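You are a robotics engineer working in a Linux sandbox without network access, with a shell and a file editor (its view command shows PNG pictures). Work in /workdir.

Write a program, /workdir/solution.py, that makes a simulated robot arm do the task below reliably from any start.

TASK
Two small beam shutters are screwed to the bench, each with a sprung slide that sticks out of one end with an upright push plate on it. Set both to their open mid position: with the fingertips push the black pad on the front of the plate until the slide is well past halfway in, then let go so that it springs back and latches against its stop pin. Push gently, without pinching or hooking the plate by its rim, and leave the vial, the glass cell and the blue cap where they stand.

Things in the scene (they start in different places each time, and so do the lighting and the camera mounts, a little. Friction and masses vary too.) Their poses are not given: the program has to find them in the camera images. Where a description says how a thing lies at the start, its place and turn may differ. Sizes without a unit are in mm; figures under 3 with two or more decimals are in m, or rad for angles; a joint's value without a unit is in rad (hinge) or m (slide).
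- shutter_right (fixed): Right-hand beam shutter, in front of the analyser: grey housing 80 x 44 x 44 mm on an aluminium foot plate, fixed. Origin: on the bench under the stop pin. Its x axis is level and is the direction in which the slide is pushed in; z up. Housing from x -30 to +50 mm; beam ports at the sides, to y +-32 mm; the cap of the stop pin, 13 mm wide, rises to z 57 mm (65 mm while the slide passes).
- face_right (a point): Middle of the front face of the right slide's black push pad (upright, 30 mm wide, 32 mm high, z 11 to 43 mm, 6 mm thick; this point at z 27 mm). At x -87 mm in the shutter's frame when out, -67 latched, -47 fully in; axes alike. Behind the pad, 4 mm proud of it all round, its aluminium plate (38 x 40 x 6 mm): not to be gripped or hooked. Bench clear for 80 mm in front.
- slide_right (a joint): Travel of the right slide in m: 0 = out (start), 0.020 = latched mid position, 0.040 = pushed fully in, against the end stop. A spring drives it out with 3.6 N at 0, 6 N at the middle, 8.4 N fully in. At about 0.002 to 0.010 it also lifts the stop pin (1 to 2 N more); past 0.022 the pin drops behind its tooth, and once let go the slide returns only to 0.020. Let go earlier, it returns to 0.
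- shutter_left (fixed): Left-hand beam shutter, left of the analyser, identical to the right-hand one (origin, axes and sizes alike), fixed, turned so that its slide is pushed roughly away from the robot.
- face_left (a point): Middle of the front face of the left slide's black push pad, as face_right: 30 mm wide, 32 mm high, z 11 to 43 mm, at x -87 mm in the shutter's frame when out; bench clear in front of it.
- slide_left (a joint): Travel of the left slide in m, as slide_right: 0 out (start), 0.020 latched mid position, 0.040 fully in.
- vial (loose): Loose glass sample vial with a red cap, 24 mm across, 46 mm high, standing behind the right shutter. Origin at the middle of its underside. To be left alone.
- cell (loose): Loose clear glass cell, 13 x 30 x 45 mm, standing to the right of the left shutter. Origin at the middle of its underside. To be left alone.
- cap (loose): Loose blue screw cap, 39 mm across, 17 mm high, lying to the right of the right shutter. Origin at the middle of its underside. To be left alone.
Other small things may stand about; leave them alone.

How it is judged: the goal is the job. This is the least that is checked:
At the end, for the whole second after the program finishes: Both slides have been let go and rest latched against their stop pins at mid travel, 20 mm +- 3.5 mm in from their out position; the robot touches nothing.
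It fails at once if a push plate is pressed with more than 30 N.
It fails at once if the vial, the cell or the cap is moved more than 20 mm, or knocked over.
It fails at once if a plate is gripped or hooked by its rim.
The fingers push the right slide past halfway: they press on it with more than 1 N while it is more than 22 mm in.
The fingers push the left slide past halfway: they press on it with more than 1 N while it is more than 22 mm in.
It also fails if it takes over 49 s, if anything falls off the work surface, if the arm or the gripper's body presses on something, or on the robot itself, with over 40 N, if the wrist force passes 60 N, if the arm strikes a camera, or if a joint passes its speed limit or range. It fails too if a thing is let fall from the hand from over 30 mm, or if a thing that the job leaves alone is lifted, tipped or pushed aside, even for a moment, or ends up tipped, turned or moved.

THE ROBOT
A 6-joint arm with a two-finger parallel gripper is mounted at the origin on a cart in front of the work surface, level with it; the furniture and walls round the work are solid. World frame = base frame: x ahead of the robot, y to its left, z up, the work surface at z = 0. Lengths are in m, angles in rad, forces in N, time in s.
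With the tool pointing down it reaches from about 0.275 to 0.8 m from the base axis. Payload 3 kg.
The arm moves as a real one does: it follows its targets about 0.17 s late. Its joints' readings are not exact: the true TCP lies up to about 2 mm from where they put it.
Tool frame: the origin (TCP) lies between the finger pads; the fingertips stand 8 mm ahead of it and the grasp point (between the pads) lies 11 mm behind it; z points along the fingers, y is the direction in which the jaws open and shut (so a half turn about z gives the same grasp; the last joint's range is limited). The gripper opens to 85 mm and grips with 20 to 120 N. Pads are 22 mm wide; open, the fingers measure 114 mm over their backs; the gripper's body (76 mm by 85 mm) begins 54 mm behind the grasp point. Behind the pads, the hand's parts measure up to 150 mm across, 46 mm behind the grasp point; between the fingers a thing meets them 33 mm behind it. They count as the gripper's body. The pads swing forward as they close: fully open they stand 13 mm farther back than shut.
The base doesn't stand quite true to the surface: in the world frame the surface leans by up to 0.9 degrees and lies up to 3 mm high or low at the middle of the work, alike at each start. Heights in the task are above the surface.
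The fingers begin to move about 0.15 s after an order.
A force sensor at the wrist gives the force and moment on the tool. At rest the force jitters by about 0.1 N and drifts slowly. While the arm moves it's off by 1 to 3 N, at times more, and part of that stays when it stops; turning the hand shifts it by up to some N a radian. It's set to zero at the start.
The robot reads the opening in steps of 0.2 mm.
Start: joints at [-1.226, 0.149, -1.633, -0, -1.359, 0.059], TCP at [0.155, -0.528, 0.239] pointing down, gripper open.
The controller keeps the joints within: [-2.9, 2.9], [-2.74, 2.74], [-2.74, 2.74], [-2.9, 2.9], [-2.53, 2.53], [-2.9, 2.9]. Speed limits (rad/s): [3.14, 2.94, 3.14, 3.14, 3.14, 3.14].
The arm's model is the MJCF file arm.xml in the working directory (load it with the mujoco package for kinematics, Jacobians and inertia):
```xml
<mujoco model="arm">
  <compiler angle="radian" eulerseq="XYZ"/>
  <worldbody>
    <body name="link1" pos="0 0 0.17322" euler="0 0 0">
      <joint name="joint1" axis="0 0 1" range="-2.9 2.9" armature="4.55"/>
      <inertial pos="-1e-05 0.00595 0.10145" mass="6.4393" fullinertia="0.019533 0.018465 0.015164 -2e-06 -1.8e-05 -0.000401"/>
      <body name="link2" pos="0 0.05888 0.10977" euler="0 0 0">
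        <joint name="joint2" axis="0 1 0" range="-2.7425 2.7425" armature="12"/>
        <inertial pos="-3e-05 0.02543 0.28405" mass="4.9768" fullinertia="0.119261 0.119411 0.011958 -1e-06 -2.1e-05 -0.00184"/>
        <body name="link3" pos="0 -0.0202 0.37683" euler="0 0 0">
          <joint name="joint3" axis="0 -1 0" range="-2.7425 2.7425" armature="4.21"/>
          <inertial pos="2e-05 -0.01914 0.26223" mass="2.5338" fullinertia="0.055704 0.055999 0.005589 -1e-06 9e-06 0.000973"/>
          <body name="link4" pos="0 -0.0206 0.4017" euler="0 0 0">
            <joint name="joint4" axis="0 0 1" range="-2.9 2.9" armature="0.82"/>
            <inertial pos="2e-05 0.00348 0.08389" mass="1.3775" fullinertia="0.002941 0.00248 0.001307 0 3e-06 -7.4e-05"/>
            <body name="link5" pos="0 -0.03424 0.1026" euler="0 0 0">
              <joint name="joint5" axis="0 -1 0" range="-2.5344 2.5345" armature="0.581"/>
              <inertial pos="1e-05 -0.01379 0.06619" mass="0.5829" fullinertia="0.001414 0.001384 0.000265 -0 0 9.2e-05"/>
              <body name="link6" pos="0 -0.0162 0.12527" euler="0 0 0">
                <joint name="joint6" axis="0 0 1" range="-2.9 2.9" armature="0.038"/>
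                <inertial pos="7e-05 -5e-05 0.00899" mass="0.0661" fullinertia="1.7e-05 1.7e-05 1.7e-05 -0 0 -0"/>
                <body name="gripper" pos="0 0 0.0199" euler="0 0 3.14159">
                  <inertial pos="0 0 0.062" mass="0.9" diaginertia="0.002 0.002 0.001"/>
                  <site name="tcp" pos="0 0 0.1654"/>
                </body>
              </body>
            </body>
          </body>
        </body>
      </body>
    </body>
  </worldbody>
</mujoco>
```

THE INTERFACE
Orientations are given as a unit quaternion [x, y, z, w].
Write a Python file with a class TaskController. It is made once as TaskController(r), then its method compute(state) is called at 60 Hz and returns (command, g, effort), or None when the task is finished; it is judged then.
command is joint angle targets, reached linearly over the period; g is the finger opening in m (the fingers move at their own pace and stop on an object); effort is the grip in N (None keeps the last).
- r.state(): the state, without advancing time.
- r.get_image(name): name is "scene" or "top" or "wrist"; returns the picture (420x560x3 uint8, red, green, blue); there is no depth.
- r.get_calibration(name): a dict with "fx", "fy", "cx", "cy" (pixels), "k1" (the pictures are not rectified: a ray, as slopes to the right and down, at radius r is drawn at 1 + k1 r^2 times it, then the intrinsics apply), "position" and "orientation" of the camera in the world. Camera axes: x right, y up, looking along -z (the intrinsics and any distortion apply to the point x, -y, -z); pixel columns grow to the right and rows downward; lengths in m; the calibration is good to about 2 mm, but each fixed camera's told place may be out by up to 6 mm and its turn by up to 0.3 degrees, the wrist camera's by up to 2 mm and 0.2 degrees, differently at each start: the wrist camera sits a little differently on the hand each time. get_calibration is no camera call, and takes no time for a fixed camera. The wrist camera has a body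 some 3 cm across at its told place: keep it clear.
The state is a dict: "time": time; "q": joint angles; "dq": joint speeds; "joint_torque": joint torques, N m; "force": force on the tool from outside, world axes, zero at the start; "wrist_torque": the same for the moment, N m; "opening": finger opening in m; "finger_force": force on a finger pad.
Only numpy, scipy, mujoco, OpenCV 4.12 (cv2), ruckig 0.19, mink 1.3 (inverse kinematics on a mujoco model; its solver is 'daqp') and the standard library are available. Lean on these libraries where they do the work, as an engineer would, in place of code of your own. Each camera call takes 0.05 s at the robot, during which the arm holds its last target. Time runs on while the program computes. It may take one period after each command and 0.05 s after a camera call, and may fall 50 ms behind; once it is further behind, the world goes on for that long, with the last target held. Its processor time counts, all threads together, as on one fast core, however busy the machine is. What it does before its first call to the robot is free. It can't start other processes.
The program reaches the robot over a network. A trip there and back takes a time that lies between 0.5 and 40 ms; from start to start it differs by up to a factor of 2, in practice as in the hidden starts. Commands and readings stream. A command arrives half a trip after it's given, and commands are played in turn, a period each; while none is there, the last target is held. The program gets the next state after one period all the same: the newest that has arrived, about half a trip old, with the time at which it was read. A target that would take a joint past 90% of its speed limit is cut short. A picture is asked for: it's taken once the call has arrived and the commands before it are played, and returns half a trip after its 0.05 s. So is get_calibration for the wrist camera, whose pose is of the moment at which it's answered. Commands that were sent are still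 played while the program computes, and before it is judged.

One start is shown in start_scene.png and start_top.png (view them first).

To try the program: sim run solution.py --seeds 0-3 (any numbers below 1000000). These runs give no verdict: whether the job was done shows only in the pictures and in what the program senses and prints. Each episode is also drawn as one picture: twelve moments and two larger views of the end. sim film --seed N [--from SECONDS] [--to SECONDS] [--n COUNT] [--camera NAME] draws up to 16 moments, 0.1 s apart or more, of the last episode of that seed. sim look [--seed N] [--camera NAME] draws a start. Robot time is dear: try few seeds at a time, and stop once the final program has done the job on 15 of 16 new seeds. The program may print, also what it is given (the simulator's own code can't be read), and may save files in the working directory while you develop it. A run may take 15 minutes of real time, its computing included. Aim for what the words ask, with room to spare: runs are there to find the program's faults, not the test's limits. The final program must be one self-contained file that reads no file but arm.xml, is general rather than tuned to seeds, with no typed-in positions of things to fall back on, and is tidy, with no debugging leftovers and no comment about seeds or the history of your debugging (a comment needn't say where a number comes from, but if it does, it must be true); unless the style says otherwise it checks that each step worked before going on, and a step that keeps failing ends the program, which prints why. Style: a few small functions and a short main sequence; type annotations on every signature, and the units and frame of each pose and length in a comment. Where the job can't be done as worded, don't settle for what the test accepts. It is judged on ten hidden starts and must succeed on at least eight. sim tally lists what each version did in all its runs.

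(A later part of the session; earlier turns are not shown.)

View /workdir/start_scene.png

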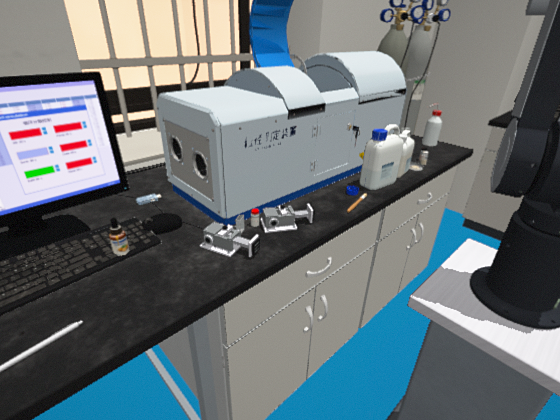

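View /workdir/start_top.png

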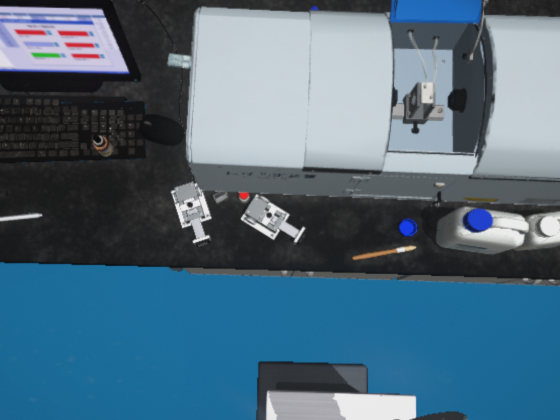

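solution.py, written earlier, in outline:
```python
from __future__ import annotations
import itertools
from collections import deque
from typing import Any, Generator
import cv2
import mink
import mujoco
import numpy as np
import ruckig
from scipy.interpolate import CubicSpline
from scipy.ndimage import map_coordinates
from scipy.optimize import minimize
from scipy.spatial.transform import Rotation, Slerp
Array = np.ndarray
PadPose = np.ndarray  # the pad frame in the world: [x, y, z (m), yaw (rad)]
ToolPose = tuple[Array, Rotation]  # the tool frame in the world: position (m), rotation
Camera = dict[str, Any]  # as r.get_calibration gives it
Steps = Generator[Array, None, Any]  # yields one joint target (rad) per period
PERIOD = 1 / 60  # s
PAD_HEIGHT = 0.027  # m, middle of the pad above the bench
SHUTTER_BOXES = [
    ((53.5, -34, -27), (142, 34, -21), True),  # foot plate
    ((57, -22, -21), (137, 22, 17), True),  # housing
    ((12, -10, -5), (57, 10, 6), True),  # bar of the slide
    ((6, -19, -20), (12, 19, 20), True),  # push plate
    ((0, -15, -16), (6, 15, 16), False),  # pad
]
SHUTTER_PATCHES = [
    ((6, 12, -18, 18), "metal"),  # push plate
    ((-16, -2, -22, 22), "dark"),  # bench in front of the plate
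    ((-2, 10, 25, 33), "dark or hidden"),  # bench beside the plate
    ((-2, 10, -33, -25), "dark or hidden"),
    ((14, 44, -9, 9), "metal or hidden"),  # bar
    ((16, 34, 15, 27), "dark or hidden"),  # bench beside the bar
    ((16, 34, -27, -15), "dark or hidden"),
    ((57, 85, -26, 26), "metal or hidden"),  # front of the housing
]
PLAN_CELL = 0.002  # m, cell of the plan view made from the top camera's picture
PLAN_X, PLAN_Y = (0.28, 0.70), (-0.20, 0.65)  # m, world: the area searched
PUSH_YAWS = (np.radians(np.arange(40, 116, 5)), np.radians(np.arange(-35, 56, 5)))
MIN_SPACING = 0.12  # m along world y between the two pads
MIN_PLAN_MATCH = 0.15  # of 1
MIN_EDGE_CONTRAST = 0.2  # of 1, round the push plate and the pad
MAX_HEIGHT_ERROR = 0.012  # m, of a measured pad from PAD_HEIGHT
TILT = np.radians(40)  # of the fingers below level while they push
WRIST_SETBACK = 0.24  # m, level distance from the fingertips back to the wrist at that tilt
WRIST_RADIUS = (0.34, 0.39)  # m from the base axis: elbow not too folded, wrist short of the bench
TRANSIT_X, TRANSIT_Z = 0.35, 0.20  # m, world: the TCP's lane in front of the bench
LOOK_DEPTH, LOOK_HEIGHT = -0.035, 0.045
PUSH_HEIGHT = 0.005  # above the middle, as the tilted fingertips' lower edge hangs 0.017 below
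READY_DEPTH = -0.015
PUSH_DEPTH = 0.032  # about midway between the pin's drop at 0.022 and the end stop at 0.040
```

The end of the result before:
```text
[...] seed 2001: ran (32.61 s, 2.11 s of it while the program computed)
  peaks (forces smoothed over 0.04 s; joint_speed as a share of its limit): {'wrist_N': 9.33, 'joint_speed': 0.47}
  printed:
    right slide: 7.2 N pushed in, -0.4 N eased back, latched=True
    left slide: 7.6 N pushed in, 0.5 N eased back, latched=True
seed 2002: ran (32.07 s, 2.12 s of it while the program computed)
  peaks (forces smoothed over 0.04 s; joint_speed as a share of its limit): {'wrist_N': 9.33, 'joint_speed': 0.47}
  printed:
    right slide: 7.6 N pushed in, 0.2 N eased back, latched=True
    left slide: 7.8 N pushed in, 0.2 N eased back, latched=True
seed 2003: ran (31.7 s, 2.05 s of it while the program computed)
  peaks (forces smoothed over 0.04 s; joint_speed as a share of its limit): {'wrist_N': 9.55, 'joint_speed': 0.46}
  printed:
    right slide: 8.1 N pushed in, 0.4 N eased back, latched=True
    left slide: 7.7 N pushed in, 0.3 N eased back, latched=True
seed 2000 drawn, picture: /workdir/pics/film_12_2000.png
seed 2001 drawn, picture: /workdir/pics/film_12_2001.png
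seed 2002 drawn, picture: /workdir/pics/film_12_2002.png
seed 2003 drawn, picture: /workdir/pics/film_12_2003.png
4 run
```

```bash
cd /workdir; cat > ends.py <<'E'
import sys,glob,cv2,numpy as np,subprocess
rows=[]
for s in sys.argv[1:]:
    f=cv2.imread(sorted(glob.glob(f'pics/film_*_{s}.png'))[-1])
    o=subprocess.run(['sim','look','--seed',s,'--camera','top'],capture_output=True,text=True).stdout.split()[-1]
    b=cv2.resize(cv2.imread(o),(600,450))[160:320,120:500];a=f[675:,600:][160:320,120:500];w=f[675:,:600][60:300,170:410]
    r=np.hstack([cv2.resize(b,None,fx=1.9,fy=1.9,interpolation=2),cv2.resize(a,None,fx=1.9,fy=1.9,interpolation=2),cv2.resize(w,(304,304))]);cv2.putText(r,s,(5,20),0,.7,(0,255,0));rows.append(r)
cv2.imwrite('m.png',np.vstack(rows))
E
python ends.py 2000 2001 2002 2003
python - <<'E'
import glob,pickle
from solution import *
rng=np.random.default_rng(0);E=[];bad=0
for f in glob.glob('data/run_*.pkl'):
    log,pics,pads=pickle.load(open(f,'rb'))
    for k,(pad,h,g) in enumerate(pads):
        im,c=pics[3*k]
        for _ in range(12):
            gg=np.r_[pad[:2]+rng.uniform(-.017,.017,2),.027,pad[3]+rng.uniform(-.2,.2)]
            p=measure_pad(np.clip(im*rng.uniform(.65,1.3),0,255).astype('u1'),c,gg)
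            if p is None: bad+=1
            else: E.append(np.abs(p-pad)*[1e3,1e3,1e3,57.3])
print('rejected',bad,'of',bad+len(E),'max err',np.max(E,0).round(2))
E
```

View /workdir/m.png

```text
rejected 0 of 120 max err [0.43 0.65 1.02 0.25]
```

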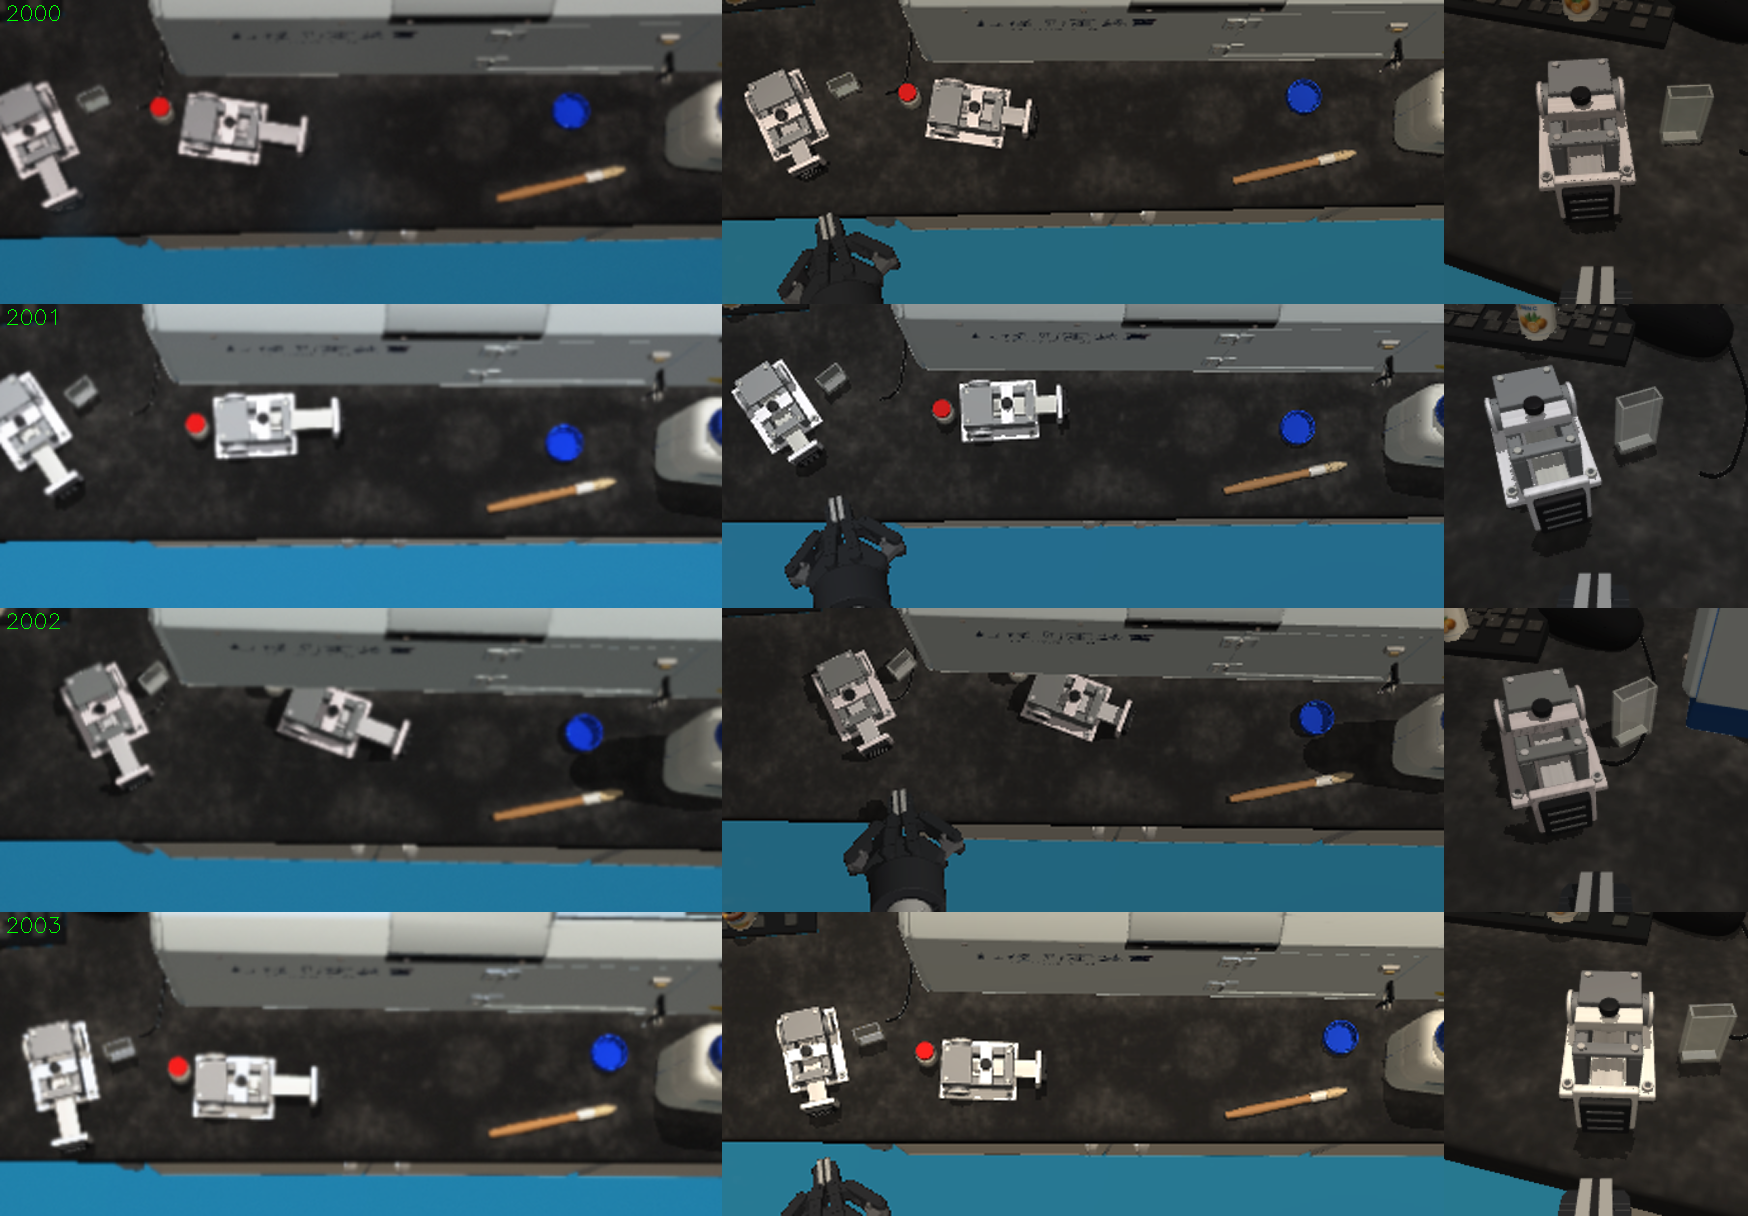

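```bash
cd /workdir; sim run solution.py --seeds 2004-2009 | grep -v drawn; python ends.py 2004 2005 2006 2007 2008 2009
```

View /workdir/m.png

```text
seed 2004: ran (31.69 s, 1.97 s of it while the program computed)
  peaks (forces smoothed over 0.04 s; joint_speed as a share of its limit): {'wrist_N': 10.46, 'joint_speed': 0.47}
  printed:
    right slide: 7.4 N pushed in, -0.0 N eased back, latched=True
    left slide: 7.7 N pushed in, -0.2 N eased back, latched=True
seed 2005: ran (31.83 s, 2.03 s of it while the program computed)
  peaks (forces smoothed over 0.04 s; joint_speed as a share of its limit): {'wrist_N': 10.13, 'joint_speed': 0.47}
  printed:
    right slide: 7.1 N pushed in, -0.1 N eased back, latched=True
    left slide: 7.4 N pushed in, -0.2 N eased back, latched=True
seed 2006: ran (31.7 s, 2.08 s of it while the program computed)
  peaks (forces smoothed over 0.04 s; joint_speed as a share of its limit): {'wrist_N': 9.74, 'joint_speed': 0.47}
  printed:
    right slide: 7.6 N pushed in, 0.1 N eased back, latched=True
    left slide: 7.7 N pushed in, 0.2 N eased back, latched=True
seed 2007: ran (31.71 s, 2.03 s of it while the program computed)
  peaks (forces smoothed over 0.04 s; joint_speed as a share of its limit): {'wrist_N': 9.99, 'joint_speed': 0.46}
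  printed:
    right slide: 7.4 N pushed in, -0.0 N eased back, latched=True
    left slide: 7.9 N pushed in, -0.1 N eased back, latched=True
seed 2008: ran (32.05 s, 2.08 s of it while the program computed)
  peaks (forces smoothed over 0.04 s; joint_speed as a share of its limit): {'wrist_N': 9.36, 'joint_speed': 0.47}
  printed:
    right slide: 7.4 N pushed in, 0.3 N eased back, latched=True
    left slide: 7.6 N pushed in, 0.2 N eased back, latched=True
seed 2009: ran (31.91 s, 2.09 s of it while the program computed)
  peaks (forces smoothed over 0.04 s; joint_speed as a share of its limit): {'wrist_N': 10.0, 'joint_speed': 0.47}
  printed:
    right slide: 7.6 N pushed in, 0.2 N eased back, latched=True
    left slide: 8.0 N pushed in, 0.4 N eased back, latched=True
6 run
```

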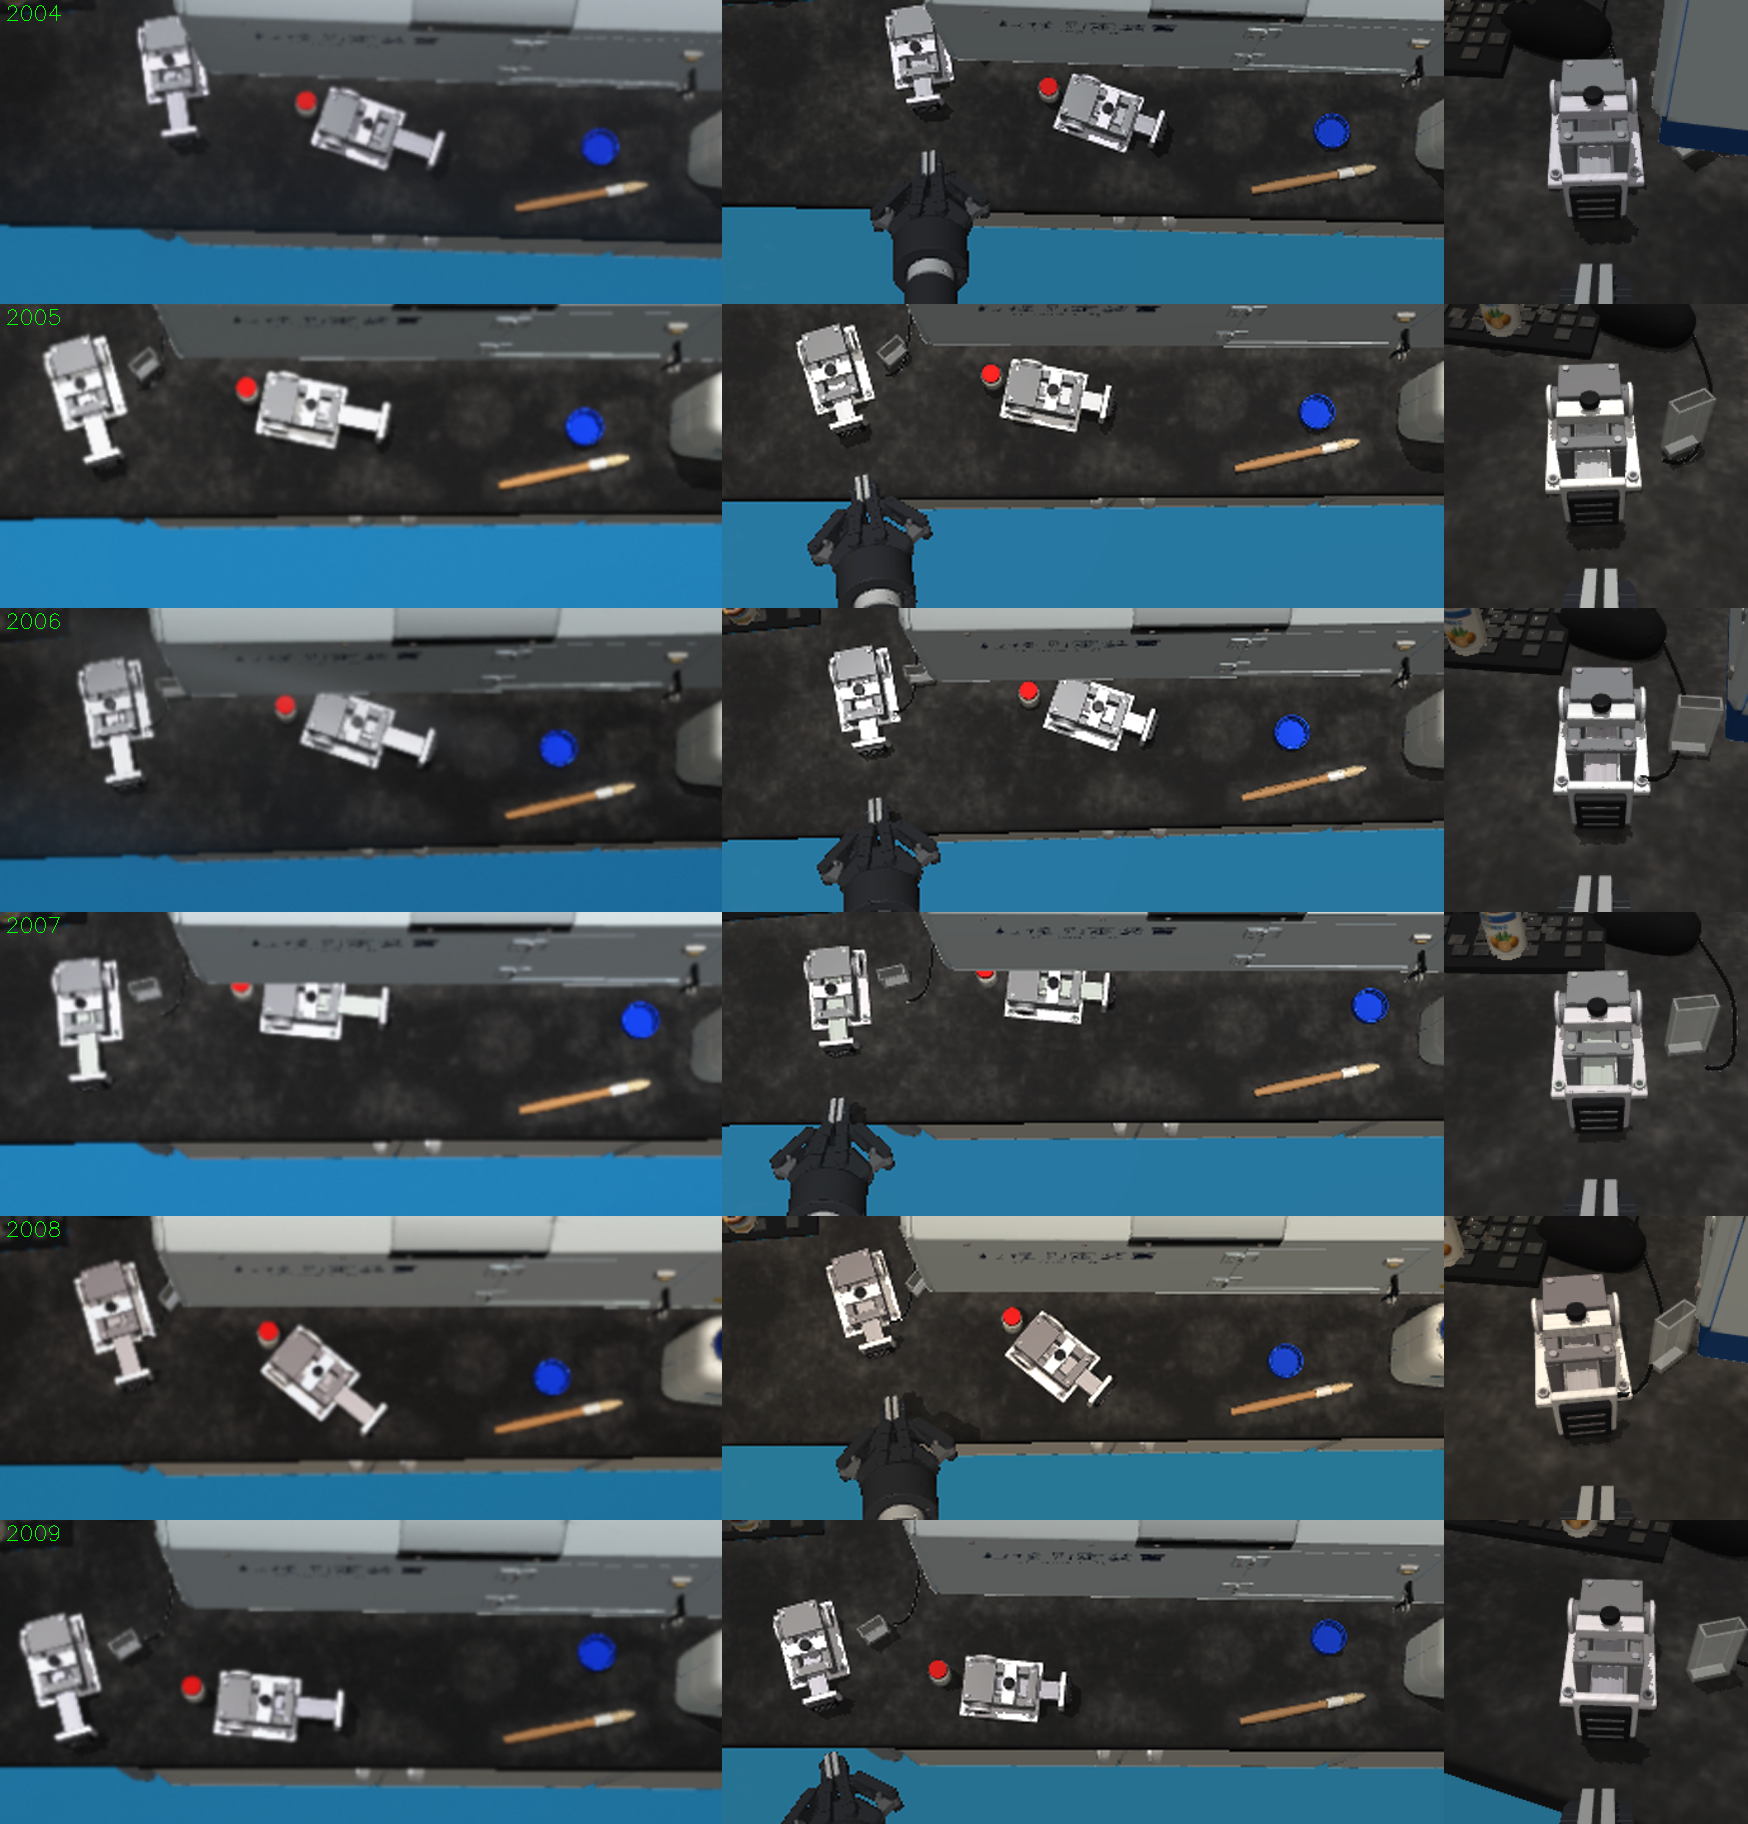

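```bash
cd /workdir; sim run solution.py --seeds 2010-2015 | grep -v drawn; python ends.py 2010 2011 2012 2013 2014 2015; sim tally
```

View /workdir/m.png

```text
seed 2010: ran (32.15 s, 2.08 s of it while the program computed)
  peaks (forces smoothed over 0.04 s; joint_speed as a share of its limit): {'wrist_N': 9.37, 'joint_speed': 0.47}
  printed:
    right slide: 7.9 N pushed in, 0.2 N eased back, latched=True
    left slide: 7.2 N pushed in, -0.4 N eased back, latched=True
seed 2011: ran (31.72 s, 2.06 s of it while the program computed)
  peaks (forces smoothed over 0.04 s; joint_speed as a share of its limit): {'wrist_N': 9.71, 'joint_speed': 0.47}
  printed:
    right slide: 7.7 N pushed in, -0.1 N eased back, latched=True
    left slide: 7.8 N pushed in, 0.0 N eased back, latched=True
seed 2012: ran (30.51 s, 2.03 s of it while the program computed)
  peaks (forces smoothed over 0.04 s; joint_speed as a share of its limit): {'wrist_N': 9.7, 'joint_speed': 0.46}
  printed:
    right slide: 7.1 N pushed in, 0.1 N eased back, latched=True
    left slide: 7.1 N pushed in, -0.0 N eased back, latched=True
seed 2013: ran (31.92 s, 2.08 s of it while the program computed)
  peaks (forces smoothed over 0.04 s; joint_speed as a share of its limit): {'wrist_N': 9.41, 'joint_speed': 0.47}
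  printed:
    right slide: 8.4 N pushed in, 0.6 N eased back, latched=True
    left slide: 7.8 N pushed in, -0.1 N eased back, latched=True
seed 2014: ran (32.0 s, 2.02 s of it while the program computed)
  peaks (forces smoothed over 0.04 s; joint_speed as a share of its limit): {'wrist_N': 10.35, 'joint_speed': 0.47}
  printed:
    right slide: 8.0 N pushed in, 0.5 N eased back, latched=True
    left slide: 7.9 N pushed in, -0.2 N eased back, latched=True
seed 2015: ran (32.16 s, 1.9 s of it while the program computed)
  peaks (forces smoothed over 0.04 s; joint_speed as a share of its limit): {'wrist_N': 9.58, 'joint_speed': 0.47}
  printed:
    right slide: 6.9 N pushed in, -0.2 N eased back, latched=True
    left slide: 7.5 N pushed in, 0.1 N eased back, latched=True
6 run
version 1, probe.py: 1 runs, on seeds 1; peak wrist force 0 N, highest fall 0 mm, largest shift of a thing to be left alone 0 mm
version 2, probe2.py: 2 runs, on seeds 1-2; peak wrist force 1 N, highest fall 0 mm, largest shift of a thing to be left alone 0 mm
version 3, dev.py: 1 runs, on seeds 2; peak wrist force 9 N, highest fall 0 mm, largest shift of a thing to be left alone 0 mm
version 4, dev.py: 4 runs, on seeds 1,101,139,151; peak wrist force 10 N, highest fall 0 mm, largest shift of a thing to be left alone 0 mm
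version 5, solution.py as it stands: 16 runs, on seeds 2000-2015; peak wrist force 10 N, highest fall 0 mm, largest shift of a thing to be left alone 0 mm
```

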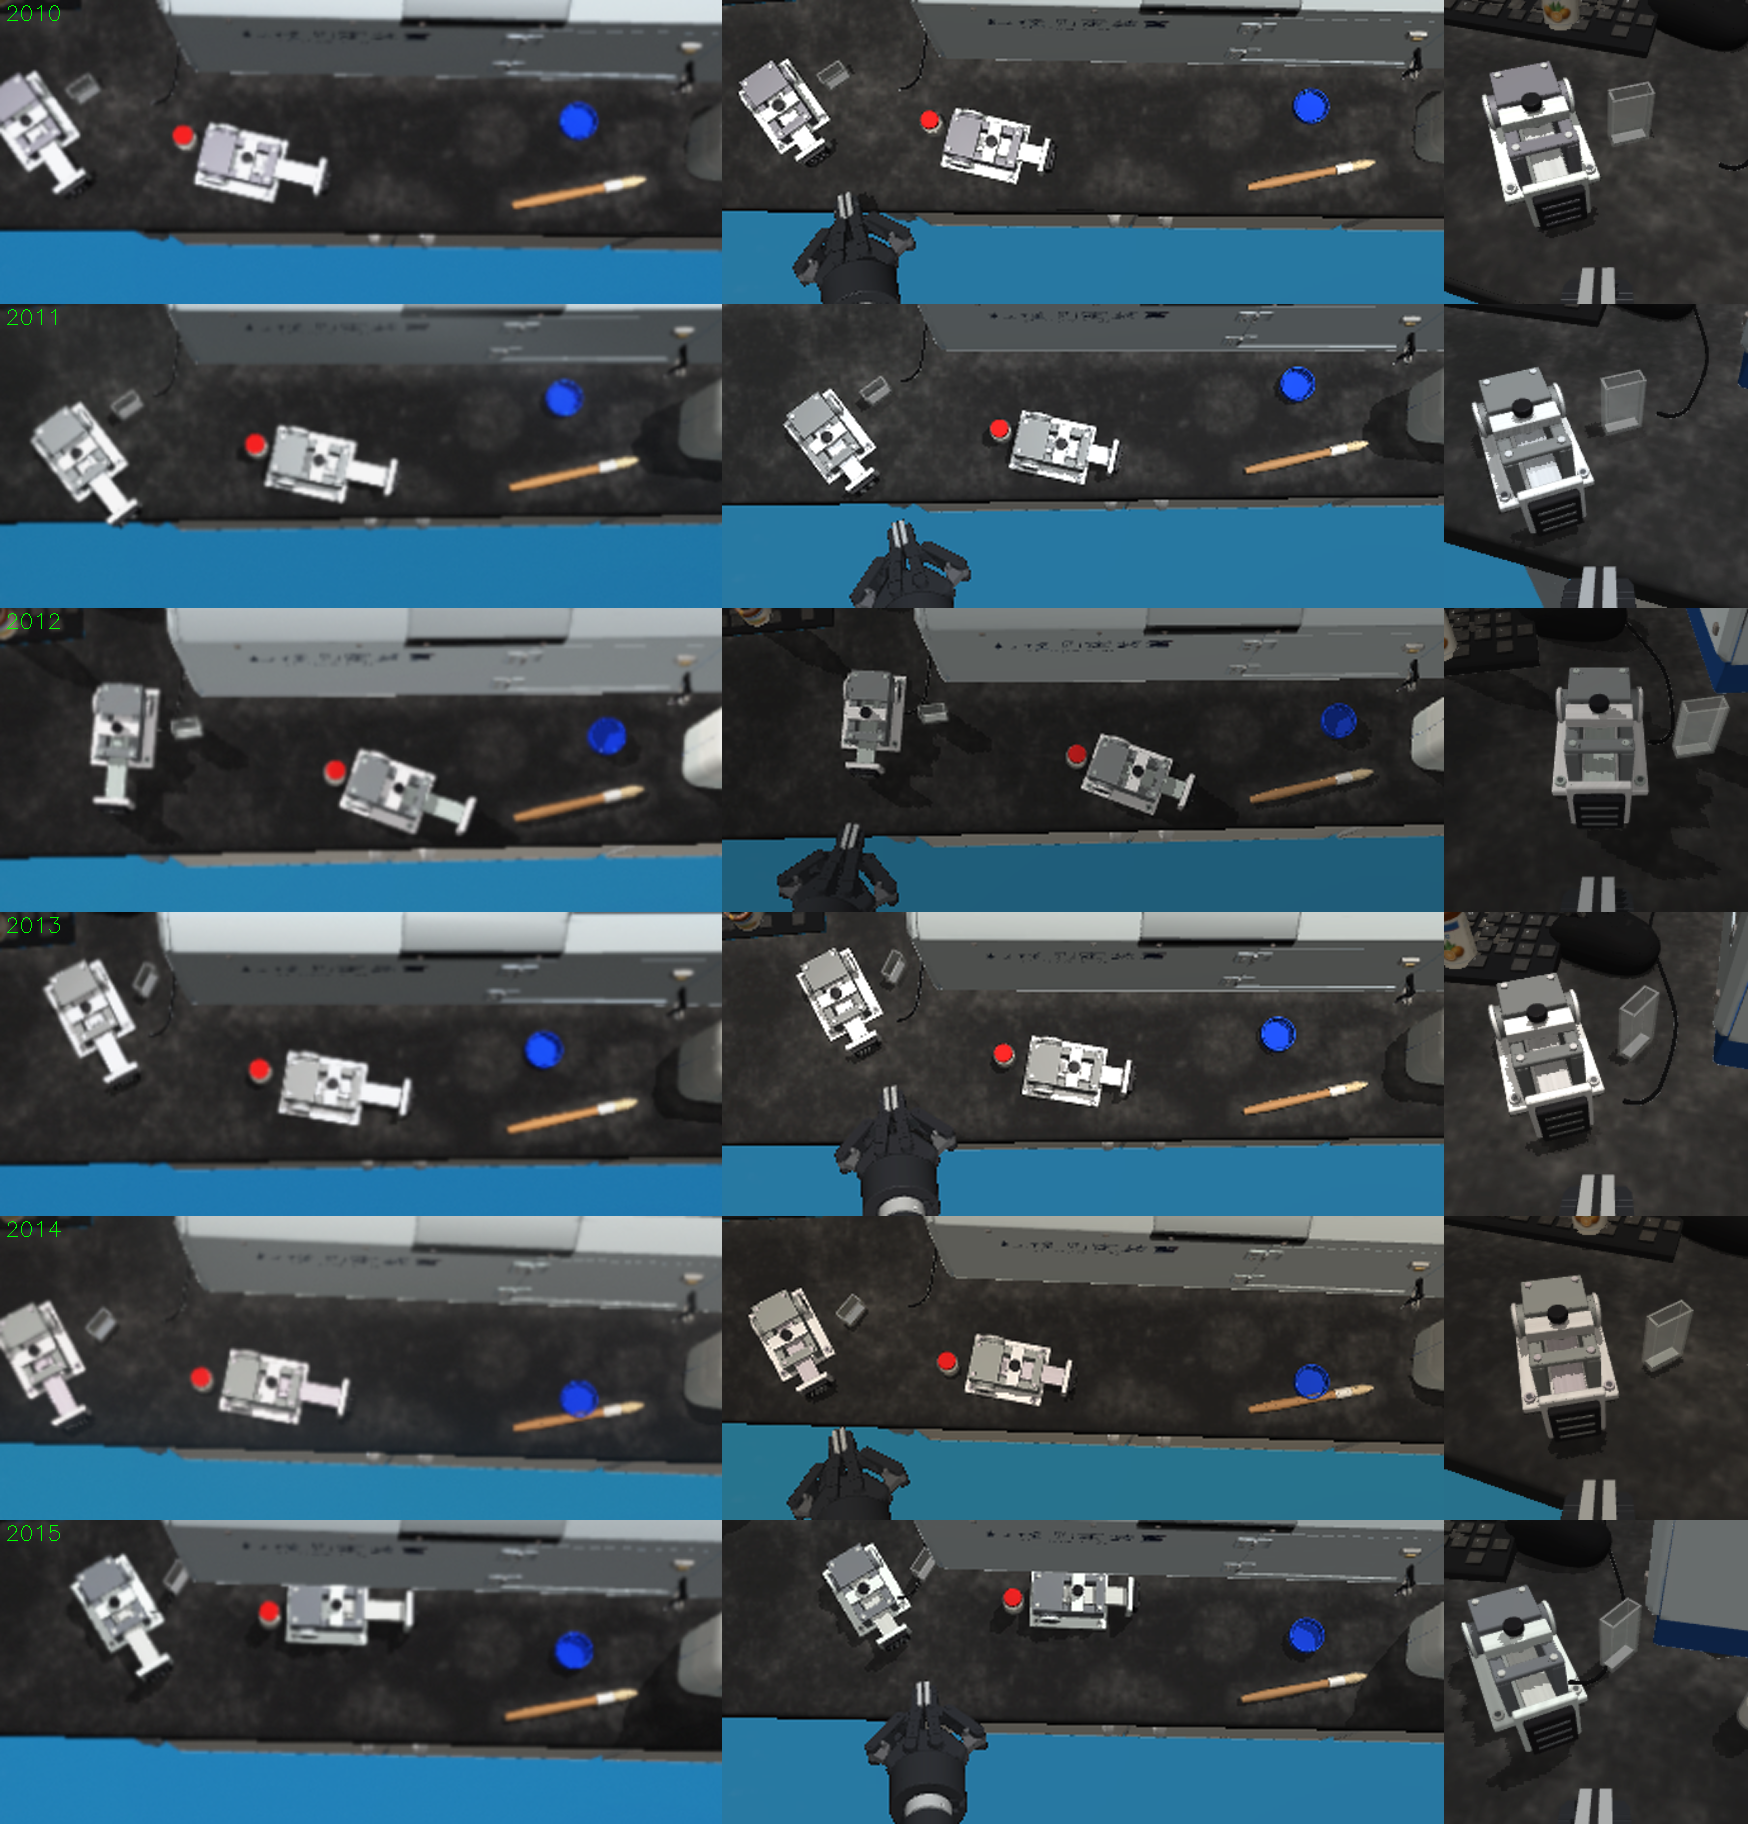

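```bash
cd /workdir; rm -rf base.py chk.py coarse.py coarse2.py dev.py devtail.py dims.py ends.py fine.py geo.py kin.py probe.py probe2.py show.py t_coarse.py t_h.py m.png m2.png data __pycache__; ls; sim tally | tail -1
```

```text
arm.xml
pics
solution.py
start_scene.png
start_top.png
version 5, solution.py as it stands: 16 runs, on seeds 2000-2015; peak wrist force 10 N, highest fall 0 mm, largest shift of a thing to be left alone 0 mm
```

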